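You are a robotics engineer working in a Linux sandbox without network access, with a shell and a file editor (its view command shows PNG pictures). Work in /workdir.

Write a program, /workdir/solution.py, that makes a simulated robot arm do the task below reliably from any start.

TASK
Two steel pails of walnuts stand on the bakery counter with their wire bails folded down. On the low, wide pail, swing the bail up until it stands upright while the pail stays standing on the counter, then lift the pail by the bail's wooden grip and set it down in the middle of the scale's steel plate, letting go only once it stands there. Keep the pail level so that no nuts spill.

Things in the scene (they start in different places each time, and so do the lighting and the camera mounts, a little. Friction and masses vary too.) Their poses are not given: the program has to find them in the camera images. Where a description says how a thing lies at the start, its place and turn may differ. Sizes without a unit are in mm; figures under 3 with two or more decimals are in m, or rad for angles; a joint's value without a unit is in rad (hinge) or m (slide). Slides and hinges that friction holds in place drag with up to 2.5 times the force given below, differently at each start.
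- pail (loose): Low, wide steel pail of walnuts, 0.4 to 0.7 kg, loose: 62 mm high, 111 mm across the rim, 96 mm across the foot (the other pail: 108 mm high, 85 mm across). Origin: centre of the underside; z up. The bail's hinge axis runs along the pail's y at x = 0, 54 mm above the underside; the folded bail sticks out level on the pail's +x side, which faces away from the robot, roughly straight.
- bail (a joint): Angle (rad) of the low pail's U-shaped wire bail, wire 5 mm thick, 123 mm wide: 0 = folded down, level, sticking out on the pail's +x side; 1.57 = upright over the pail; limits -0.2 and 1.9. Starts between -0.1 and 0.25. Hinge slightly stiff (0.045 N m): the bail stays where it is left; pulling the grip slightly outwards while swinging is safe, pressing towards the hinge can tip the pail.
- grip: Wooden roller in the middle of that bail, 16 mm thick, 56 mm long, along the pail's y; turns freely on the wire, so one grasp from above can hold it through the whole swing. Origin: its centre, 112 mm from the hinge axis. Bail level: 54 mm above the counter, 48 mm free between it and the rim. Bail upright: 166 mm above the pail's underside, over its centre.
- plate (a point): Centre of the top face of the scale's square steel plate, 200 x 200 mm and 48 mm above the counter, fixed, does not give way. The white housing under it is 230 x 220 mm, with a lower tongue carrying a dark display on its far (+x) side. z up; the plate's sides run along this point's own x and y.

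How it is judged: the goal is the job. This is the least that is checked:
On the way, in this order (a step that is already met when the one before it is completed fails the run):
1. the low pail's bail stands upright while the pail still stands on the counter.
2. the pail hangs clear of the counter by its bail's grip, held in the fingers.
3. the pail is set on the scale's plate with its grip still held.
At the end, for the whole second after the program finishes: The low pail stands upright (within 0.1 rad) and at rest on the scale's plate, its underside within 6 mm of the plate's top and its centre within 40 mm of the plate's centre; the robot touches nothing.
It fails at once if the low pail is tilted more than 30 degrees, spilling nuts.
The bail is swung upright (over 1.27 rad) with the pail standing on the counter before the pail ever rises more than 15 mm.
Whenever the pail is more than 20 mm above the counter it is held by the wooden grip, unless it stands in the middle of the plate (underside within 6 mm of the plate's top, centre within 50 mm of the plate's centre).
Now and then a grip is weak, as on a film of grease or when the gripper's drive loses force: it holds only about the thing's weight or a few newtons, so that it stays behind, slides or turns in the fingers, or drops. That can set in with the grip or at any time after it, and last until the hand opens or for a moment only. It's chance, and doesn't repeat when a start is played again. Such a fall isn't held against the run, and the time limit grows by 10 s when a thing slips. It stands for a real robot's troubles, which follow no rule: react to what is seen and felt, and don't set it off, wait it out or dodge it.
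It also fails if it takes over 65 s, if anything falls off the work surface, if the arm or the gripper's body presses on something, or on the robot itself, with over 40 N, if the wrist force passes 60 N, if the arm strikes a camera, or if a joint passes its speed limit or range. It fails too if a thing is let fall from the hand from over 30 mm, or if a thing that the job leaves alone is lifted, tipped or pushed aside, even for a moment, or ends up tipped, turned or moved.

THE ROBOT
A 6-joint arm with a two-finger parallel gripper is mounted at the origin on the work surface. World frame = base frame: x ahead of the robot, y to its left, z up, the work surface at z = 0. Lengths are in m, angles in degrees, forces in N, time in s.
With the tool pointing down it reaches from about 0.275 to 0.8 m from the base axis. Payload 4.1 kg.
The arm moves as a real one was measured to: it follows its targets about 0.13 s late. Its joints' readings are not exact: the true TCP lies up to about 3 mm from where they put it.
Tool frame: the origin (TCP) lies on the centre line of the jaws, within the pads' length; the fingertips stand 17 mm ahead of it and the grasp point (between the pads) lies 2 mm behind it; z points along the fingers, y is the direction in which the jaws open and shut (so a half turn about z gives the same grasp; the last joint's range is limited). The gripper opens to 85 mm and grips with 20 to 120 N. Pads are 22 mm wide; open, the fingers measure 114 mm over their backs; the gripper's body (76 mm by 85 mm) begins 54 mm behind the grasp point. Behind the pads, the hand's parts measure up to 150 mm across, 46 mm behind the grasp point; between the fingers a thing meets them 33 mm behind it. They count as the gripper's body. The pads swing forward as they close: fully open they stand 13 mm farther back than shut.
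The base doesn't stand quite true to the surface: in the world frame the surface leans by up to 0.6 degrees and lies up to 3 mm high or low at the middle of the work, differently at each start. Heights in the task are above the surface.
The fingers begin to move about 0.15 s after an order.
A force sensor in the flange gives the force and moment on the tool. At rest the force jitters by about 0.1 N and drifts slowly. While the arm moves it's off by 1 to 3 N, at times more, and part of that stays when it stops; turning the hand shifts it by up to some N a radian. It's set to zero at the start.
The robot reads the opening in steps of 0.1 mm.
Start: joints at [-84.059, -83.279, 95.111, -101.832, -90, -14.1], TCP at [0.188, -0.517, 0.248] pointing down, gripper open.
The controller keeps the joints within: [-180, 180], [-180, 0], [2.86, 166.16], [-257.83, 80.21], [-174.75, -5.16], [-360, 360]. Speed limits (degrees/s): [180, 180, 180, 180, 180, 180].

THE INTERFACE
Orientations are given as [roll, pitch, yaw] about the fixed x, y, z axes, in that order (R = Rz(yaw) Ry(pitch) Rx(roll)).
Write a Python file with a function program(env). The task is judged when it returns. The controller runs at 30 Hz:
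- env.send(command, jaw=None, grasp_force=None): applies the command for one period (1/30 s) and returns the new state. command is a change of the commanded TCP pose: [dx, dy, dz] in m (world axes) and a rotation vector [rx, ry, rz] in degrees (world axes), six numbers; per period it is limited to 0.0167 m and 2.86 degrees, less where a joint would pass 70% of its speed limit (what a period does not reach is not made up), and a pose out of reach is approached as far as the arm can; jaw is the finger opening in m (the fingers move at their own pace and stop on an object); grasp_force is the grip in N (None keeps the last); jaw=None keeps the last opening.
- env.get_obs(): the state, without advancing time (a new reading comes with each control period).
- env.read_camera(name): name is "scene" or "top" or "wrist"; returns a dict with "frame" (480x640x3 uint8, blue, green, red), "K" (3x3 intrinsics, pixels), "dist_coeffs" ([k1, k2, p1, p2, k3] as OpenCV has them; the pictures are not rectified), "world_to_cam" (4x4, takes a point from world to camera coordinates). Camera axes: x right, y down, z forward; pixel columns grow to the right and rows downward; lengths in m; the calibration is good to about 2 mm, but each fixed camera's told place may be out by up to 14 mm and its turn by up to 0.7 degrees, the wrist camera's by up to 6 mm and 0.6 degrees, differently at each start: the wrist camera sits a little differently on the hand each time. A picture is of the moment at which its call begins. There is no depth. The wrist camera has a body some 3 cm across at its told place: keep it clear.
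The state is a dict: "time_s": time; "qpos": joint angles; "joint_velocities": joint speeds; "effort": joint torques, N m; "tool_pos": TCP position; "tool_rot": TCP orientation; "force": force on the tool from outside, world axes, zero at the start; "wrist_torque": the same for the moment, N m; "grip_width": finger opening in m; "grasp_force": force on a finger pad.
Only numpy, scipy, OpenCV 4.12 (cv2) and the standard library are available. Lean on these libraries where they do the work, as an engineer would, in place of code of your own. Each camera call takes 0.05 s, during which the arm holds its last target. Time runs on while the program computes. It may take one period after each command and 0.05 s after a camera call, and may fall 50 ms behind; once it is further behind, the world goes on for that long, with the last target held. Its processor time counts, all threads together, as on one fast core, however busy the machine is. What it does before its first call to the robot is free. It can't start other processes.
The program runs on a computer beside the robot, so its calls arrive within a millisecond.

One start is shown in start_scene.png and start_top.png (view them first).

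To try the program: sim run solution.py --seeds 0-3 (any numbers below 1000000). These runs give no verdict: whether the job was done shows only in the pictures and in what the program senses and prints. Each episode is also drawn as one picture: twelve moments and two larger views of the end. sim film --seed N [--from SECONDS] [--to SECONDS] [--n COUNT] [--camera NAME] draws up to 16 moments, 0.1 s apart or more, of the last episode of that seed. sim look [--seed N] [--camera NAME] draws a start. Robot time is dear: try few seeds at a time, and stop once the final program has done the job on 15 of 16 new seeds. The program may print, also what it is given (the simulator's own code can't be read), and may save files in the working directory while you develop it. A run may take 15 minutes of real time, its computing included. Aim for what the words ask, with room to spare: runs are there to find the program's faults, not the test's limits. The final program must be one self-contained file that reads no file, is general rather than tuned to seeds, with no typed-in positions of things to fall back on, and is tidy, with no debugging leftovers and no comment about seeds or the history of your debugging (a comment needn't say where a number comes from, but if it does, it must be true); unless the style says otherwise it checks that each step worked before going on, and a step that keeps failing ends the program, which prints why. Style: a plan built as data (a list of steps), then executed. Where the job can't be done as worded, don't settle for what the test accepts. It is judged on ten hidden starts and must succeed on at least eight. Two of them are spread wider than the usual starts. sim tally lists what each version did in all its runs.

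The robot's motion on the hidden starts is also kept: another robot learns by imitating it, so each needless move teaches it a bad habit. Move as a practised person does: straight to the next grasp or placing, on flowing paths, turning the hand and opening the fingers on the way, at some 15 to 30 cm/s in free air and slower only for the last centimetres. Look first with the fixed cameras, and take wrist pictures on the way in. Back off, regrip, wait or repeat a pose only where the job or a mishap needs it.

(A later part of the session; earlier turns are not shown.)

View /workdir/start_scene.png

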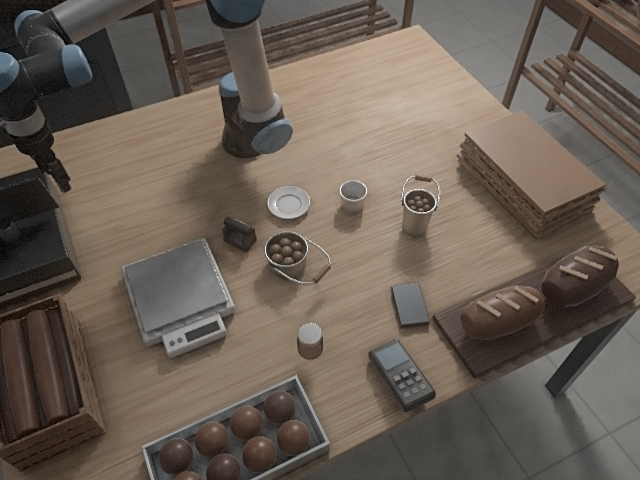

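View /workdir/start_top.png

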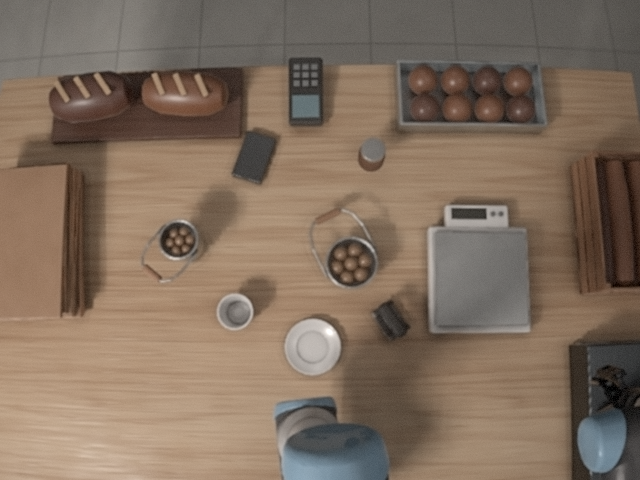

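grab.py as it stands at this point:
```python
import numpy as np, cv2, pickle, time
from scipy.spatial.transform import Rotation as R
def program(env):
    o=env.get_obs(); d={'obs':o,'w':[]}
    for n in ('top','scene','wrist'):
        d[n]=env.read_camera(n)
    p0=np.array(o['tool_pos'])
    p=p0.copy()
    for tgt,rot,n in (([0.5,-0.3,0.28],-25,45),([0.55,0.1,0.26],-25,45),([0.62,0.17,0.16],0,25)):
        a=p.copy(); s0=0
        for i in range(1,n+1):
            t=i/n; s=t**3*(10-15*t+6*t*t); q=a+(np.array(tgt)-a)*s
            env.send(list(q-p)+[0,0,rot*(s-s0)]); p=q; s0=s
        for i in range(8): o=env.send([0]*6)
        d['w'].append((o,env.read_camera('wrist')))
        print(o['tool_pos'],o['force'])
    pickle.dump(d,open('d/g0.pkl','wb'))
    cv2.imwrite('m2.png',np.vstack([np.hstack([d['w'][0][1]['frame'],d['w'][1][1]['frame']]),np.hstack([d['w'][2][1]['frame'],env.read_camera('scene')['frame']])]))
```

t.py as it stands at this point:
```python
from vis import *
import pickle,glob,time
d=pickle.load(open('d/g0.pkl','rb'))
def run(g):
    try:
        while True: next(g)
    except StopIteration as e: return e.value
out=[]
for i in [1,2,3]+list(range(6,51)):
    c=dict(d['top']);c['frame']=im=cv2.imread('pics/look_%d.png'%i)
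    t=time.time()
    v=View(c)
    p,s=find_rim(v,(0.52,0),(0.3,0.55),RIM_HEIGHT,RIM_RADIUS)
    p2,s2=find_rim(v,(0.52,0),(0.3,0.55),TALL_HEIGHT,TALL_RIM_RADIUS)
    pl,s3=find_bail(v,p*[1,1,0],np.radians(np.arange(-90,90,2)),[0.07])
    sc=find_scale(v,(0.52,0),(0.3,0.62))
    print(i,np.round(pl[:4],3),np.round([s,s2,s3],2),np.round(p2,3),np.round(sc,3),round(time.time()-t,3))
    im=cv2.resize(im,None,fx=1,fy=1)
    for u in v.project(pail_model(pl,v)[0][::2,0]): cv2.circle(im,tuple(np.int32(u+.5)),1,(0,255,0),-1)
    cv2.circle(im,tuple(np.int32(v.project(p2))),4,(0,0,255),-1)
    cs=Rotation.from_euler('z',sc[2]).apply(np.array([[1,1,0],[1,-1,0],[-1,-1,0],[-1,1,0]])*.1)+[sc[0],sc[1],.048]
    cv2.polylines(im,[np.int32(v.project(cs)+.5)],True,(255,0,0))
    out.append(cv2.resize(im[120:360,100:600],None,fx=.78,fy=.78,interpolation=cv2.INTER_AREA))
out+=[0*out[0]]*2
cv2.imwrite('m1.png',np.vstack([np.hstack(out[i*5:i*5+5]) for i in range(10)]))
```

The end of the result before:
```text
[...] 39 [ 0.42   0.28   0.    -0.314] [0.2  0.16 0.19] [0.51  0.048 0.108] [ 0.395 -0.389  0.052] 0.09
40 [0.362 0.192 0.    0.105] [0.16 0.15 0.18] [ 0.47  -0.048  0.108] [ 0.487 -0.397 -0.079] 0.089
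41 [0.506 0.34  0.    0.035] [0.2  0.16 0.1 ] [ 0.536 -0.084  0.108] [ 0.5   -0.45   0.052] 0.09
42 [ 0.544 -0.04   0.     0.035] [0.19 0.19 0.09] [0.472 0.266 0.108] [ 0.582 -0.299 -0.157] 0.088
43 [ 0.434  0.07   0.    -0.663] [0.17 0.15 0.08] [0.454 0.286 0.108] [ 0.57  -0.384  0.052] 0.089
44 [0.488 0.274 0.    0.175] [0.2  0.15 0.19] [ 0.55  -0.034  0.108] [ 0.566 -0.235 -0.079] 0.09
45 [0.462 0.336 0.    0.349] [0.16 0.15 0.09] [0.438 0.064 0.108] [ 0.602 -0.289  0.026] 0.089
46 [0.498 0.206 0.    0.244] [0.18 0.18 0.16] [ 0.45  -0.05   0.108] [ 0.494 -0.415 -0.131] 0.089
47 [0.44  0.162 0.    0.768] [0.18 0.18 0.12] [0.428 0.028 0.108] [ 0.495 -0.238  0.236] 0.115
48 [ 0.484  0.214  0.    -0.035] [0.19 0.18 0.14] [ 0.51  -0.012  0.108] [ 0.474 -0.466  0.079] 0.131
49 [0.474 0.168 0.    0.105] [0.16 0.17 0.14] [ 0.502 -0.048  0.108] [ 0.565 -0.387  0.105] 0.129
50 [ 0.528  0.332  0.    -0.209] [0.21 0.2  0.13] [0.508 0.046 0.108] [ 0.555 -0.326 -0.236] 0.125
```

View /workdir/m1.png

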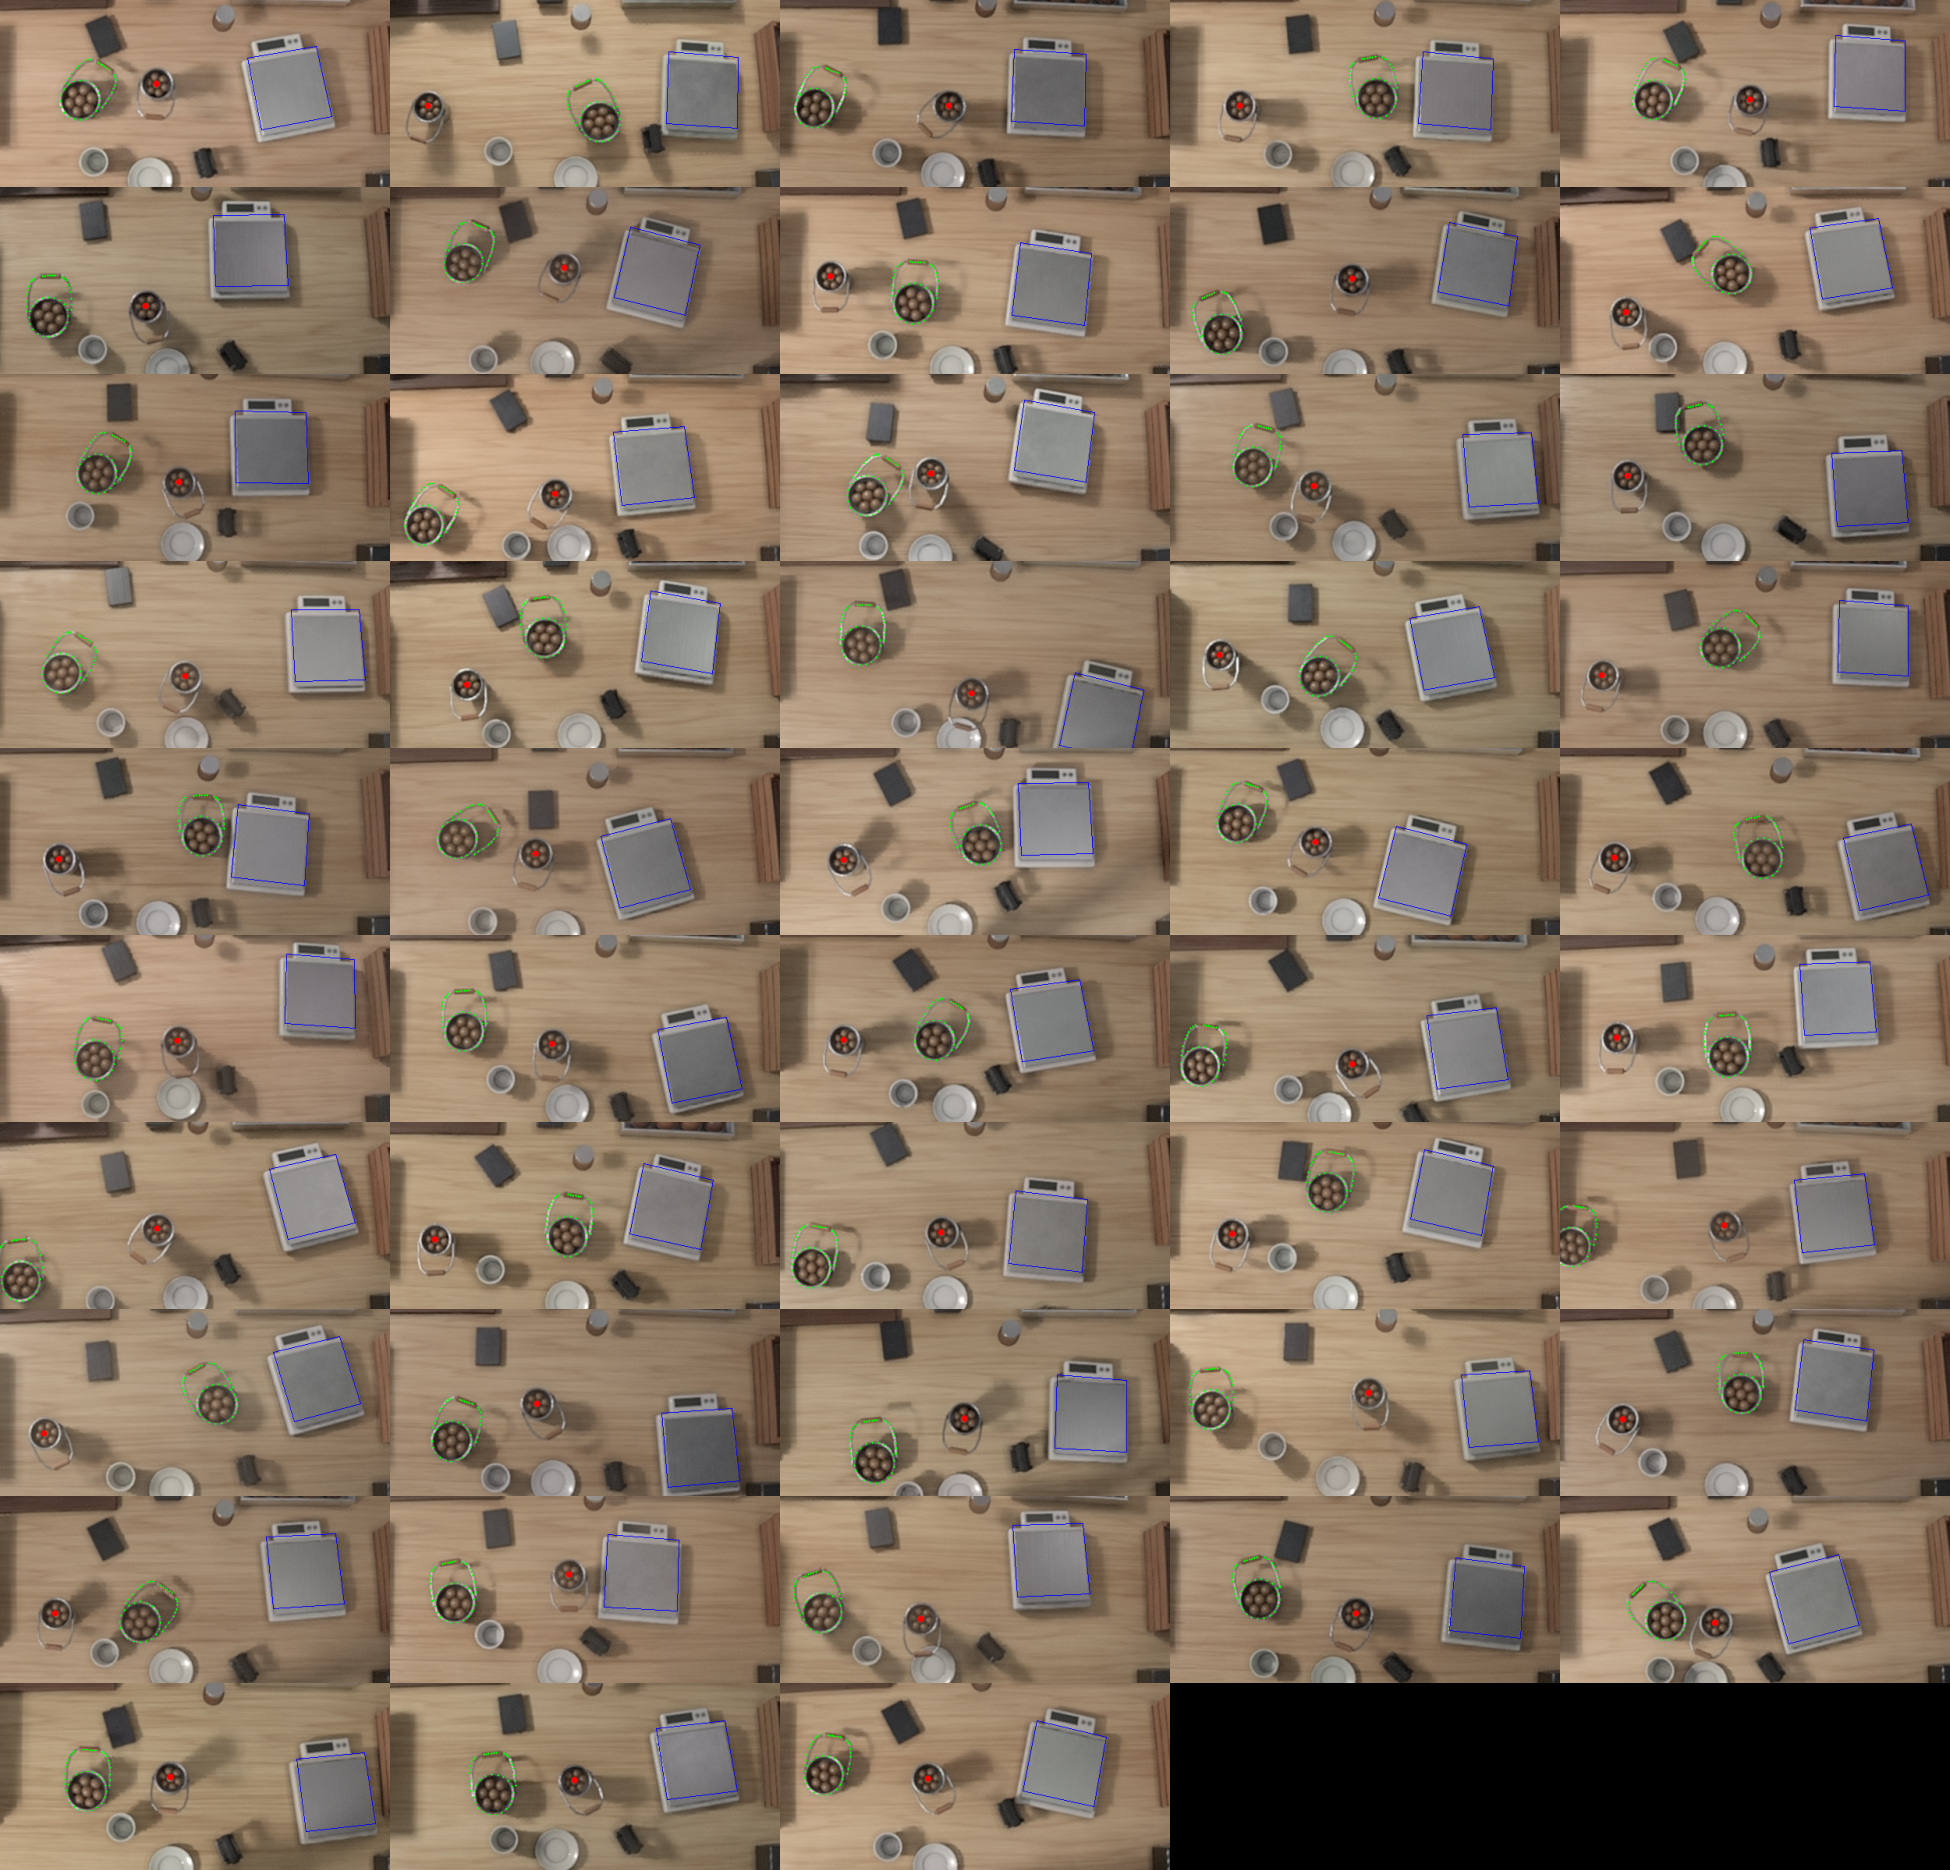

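```bash
cd /workdir; cat > rest.py <<'E'


def scale_model(scale, view):
    """The housing's outline against the counter, without the stretch that the tongue covers."""
    turn = Rotation.from_euler("z", scale[2])
    x, y = HOUSING_HALF
    sides = [[[x, y], [-x, y]], [[-x, y], [-x, -y]], [[-x, -y], [x, -y]],
             [[x, -y], [x, -TONGUE_HALF]], [[x, TONGUE_HALF], [x, y]]]
    marks = []
    for side, count in zip(sides, (12, 12, 12, 3, 3)):
        line = turn.apply(np.pad(strokes(side[::-1], count).reshape(-1, 2), ((0, 0), (0, 1)))) + [*scale[:2], 0]
        wall_in_sight = np.cross(UP, line[1] - line[0]) @ (view.eye - line[0]) > 0
        marks.append(line + (0 if wall_in_sight else HOUSING_HEIGHT) * UP)
    marks = np.concatenate(marks).reshape(-1, 2, 3)
    return marks, np.zeros(len(marks))


def camera_shift(view, state):
    """How far the wrist camera is off its told place, from the edges of the open finger pads."""
    tool = Rotation.from_euler("xyz", state["tool_rot"], degrees=True)
    y = state["grip_width"] / 2
    edge = np.array([[PAD_HALF, y, OPEN_TIP], [-PAD_HALF, y, OPEN_TIP], [-PAD_HALF, y, OPEN_TIP - 0.025]])
    marks = np.concatenate([strokes(edge, 8), strokes(edge[::-1] * [1, -1, 1], 8)])
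    marks = tool.apply(marks.reshape(-1, 3)).reshape(-1, 2, 3) + state["tool_pos"]
    inward = -normals(view.project(marks))
    shift = np.zeros(3)
    for span, count, gap in ((0.008, 17, 2.5), (0.0012, 11, 1.0)):
        ticks = np.linspace(-span, span, count)
        shifts = shift + np.stack(np.meshgrid(ticks, ticks, ticks), -1).reshape(-1, 3)
        pixels = view.project(marks[:, 0] + (shifts @ view.to_cam[:3, :3])[:, None])
        step_up = np.exp(view.sample("light", pixels + gap * inward)) - np.exp(view.sample("light", pixels - gap * inward))
        shift = shifts[np.sqrt(np.maximum(step_up, 0)).mean(1).argmax()]
    return shift


def finish(work):
    """Run a generator to its end and return its result."""
    try:
        while True:
            next(work)
    except StopIteration as end:
        return end.value
E
cat vis.py rest.py > vis2.py
cat > grab.py <<'E'
import sys; sys.path.insert(0,'/workdir')
E
cat vis2.py > grab.py; cat >> grab.py <<'E'
import pickle,time
def program(env):
    o=env.get_obs(); d={'obs':o,'w':[],'log':[]}
    for n in ('top','wrist'):
        d[n]=env.read_camera(n)
    v=View(d['top'])
    p,s=find_rim(v,(0.52,0),(0.3,0.55),RIM_HEIGHT,RIM_RADIUS)
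    pl,s3=find_bail(v,p*[1,1,0],np.radians(np.arange(-90,90,2)),[0.07])
    d['pail']=pl; g=grip_centre(pl); y=np.degrees(pl[3])-90
    p=np.array([*o['tool_pos'],o['tool_rot'][2]])
    for tgt,n in (([g[0],g[1],.25,y],70),([g[0],g[1],.16,y],18),([pl[0],pl[1],.2,y+60],30),([pl[0],pl[1]+.0,.2,y+150],45)):
        a=p.copy()
        for i in range(1,n+1):
            t=i/n; s=t**3*(10-15*t+6*t*t) if n<70 else t*t*(3-2*t); q=a+(np.array(tgt)-a)*s
            dd=q-p; dd[:3]*=min(1,.0166/max(1e-9,np.linalg.norm(dd[:3]))); dd[3]=np.clip(dd[3],-2.8,2.8)
            env.send(list(dd[:3])+[0,0,dd[3]]); p=p+dd
        for i in range(6): o=env.send([0]*6)
        d['w'].append((o,env.read_camera('wrist')))
    pickle.dump(d,open('d/c_%d.pkl'%int(time.time()*1000),'wb'))
E
sim run grab.py --seeds 1-4
cat > t.py <<'E'
from vis2 import *
import vis2,pickle,glob,time
np.set_printoptions(precision=4,suppress=True,linewidth=150)
out=[]
for f in sorted(glob.glob('d/c_*')):
    d=pickle.load(open(f,'rb'))
    v=View(d['wrist']);t=time.time();sh=camera_shift(v,d['obs']);print('shift',sh,time.time()-t,'top',d['pail'])
    v.shift=sh;o=d['obs'];Rt=Rotation.from_euler('xyz',o['tool_rot'],degrees=True)
    P=np.array([[x,y,zz] for x in(-.011,.011) for y in (-.0427,.0427) for zz in (.004,-.0335)])
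    im=cv2.resize((255*(d['wrist']['frame'][270:430,170:490]/255)**.6).astype(np.uint8),None,fx=2,fy=2)
    for u in v.project(Rt.apply(P)+o['tool_pos']): cv2.circle(im,tuple(np.int32((u-[170,270]+.5)*2)),2,(0,255,0),-1)
    row=[np.pad(im,((0,160),(0,0),(0,0)))]
    V=[]
    for k,(o,c) in enumerate(d['w']):
        v=View(c);v.shift=sh;v.last_row=300;V.append(v)
        t=time.time()
        p,s=find_rim(v,d['pail'][:2],(.11,.11),RIM_HEIGHT,RIM_RADIUS)
        pl,s3=find_bail(v,p*[1,1,0],d['pail'][3]+np.radians(np.arange(-10,11,2)),np.arange(-.2,.4,.05));t1=time.time()
        pl,ok=finish(fit([v],pail_model,pl,np.array([.01,.01,.005,.1,.2,.003,.003]),(.006,.003)))
        print(k,pl,grip_centre(pl),np.round([s,s3,ok[:40].mean(),ok[40:76].mean(),ok[76:].mean(),t1-t,time.time()-t1],3))
        im=c['frame'].copy()
        for u,g in zip(v.project(pail_model(pl,v)[0][:,0]),ok): cv2.circle(im,tuple(np.int32(u+.5)),1,(0,255,0) if g else (0,0,255),-1)
        if k<2: row.append(im)
    out.append(np.hstack(row))
cv2.imwrite('m1.png',np.vstack(out))
E
python3 t.py
```

View /workdir/m1.png

```text
seed 1: ran (7.83 s)
  peaks (forces smoothed over 0.04 s; joint_speed as a share of its limit): {'wrist_N': 1.45, 'joint_speed': 0.56}
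seed 2: ran (7.83 s)
  peaks (forces smoothed over 0.04 s; joint_speed as a share of its limit): {'wrist_N': 2.72, 'joint_speed': 0.56}
seed 3: ran (7.83 s)
  peaks (forces smoothed over 0.04 s; joint_speed as a share of its limit): {'wrist_N': 1.46, 'joint_speed': 0.53}
seed 4: ran (7.83 s)
  peaks (forces smoothed over 0.04 s; joint_speed as a share of its limit): {'wrist_N': 1.47, 'joint_speed': 0.53}
seed 1 drawn, picture: /workdir/pics/film_6_1.png
seed 2 drawn, picture: /workdir/pics/film_6_2.png
seed 3 drawn, picture: /workdir/pics/film_6_3.png
seed 4 drawn, picture: /workdir/pics/film_6_4.png
4 run
shift [ 0.     -0.0012 -0.003 ] 0.03054666519165039 top [ 0.484  -0.088   0.      0.2443  0.07    0.      0.    ]
0 [ 0.4813 -0.0743 -0.0098  0.2778  0.0447 -0.0015 -0.0016] [ 0.5887 -0.0436  0.0494] [0.223 0.281 0.8   1.    1.    0.009 0.024]
1 [ 0.4815 -0.0738 -0.0049  0.2581  0.0924 -0.0002 -0.0045] [ 0.589  -0.0454  0.0599] [0.169 0.248 0.35  0.472 1.    0.008 0.014]
2 [ 0.4811 -0.0752 -0.0076  0.2622  0.0756 -0.0026 -0.0007] [ 0.5889 -0.0461  0.0549] [0.222 0.292 0.775 0.944 1.    0.009 0.016]
3 [ 0.4817 -0.0786 -0.0079  0.2383  0.1185  0.0021  0.0003] [ 0.5898 -0.0525  0.0593] [0.224 0.29  0.75  0.667 1.    0.009 0.014]
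shift [-0.0042  0.0012 -0.0005] 0.024928808212280273 top [ 0.428 -0.09   0.     0.384  0.07   0.     0.   ]
0 [ 0.4366 -0.1076 -0.0049  0.4797  0.0569 -0.0009 -0.0009] [ 0.5357 -0.056   0.0555] [0.328 0.242 1.    0.833 1.    0.009 0.016]
1 [ 0.4367 -0.1083 -0.0023  0.4912  0.0783 -0.0018 -0.002 ] [ 0.535  -0.0556  0.0607] [0.35  0.222 0.975 0.306 1.    0.008 0.013]
2 [ 0.4367 -0.1072 -0.0034  0.442   0.1361 -0.0008 -0.0007] [ 0.537  -0.0597  0.0658] [0.334 0.272 0.975 0.722 1.    0.008 0.015]
3 [ 0.437  -0.1084 -0.0031  0.4237  0.1545  0.0306 -0.0004] [ 0.5387 -0.0649  0.0682] [0.248 0.262 0.75  0.722 1.    0.008 0.015]
shift [ 0.     -0.0035  0.0033] 0.025011777877807617 top [ 0.492  0.222  0.    -0.384  0.07   0.     0.   ]
0 [ 0.4974  0.2261 -0.0041 -0.4075  0.0711 -0.0007 -0.0011] [0.6    0.1819 0.058 ] [0.274 0.335 1.    1.    1.    0.009 0.015]
1 [ 0.497   0.2263 -0.0024 -0.4087  0.0677  0.0004 -0.0014] [0.5994 0.1819 0.0593] [0.23  0.224 0.7   0.472 1.    0.009 0.015]
2 [ 0.4981  0.2255 -0.0012 -0.4242  0.098  -0.0021 -0.0004] [0.5997 0.1798 0.0638] [0.285 0.395 0.775 0.944 1.    0.009 0.014]
3 [ 0.4973  0.2243 -0.0018 -0.4355  0.1605  0.0367 -0.0001] [0.5964 0.1753 0.0701] [0.293 0.386 0.95  0.944 0.917 0.008 0.014]
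shift [0.0005 0.0028 0.0015] 0.0247344970703125 top [ 0.48   0.366  0.    -0.384  0.07   0.     0.   ]
0 [ 0.4617  0.3638 -0.003  -0.4016  0.0294  0.0001 -0.0011] [0.5647 0.3201 0.0545] [0.364 0.41  1.    1.    1.    0.009 0.015]
1 [ 0.4628  0.3637 -0.0005 -0.409   0.071   0.0022 -0.0018] [0.5651 0.3192 0.0616] [0.322 0.315 0.65  0.556 1.    0.008 0.014]
2 [ 0.4631  0.3611 -0.0018 -0.4153  0.043  -0.0003 -0.0012] [0.5654 0.316  0.0571] [0.306 0.404 0.725 0.944 1.    0.009 0.015]
3 [ 0.464   0.3581 -0.0021 -0.4346  0.1108  0.007  -0.0004] [0.5647 0.3108 0.0643] [0.247 0.376 0.475 0.75  1.    0.009 0.015]
```

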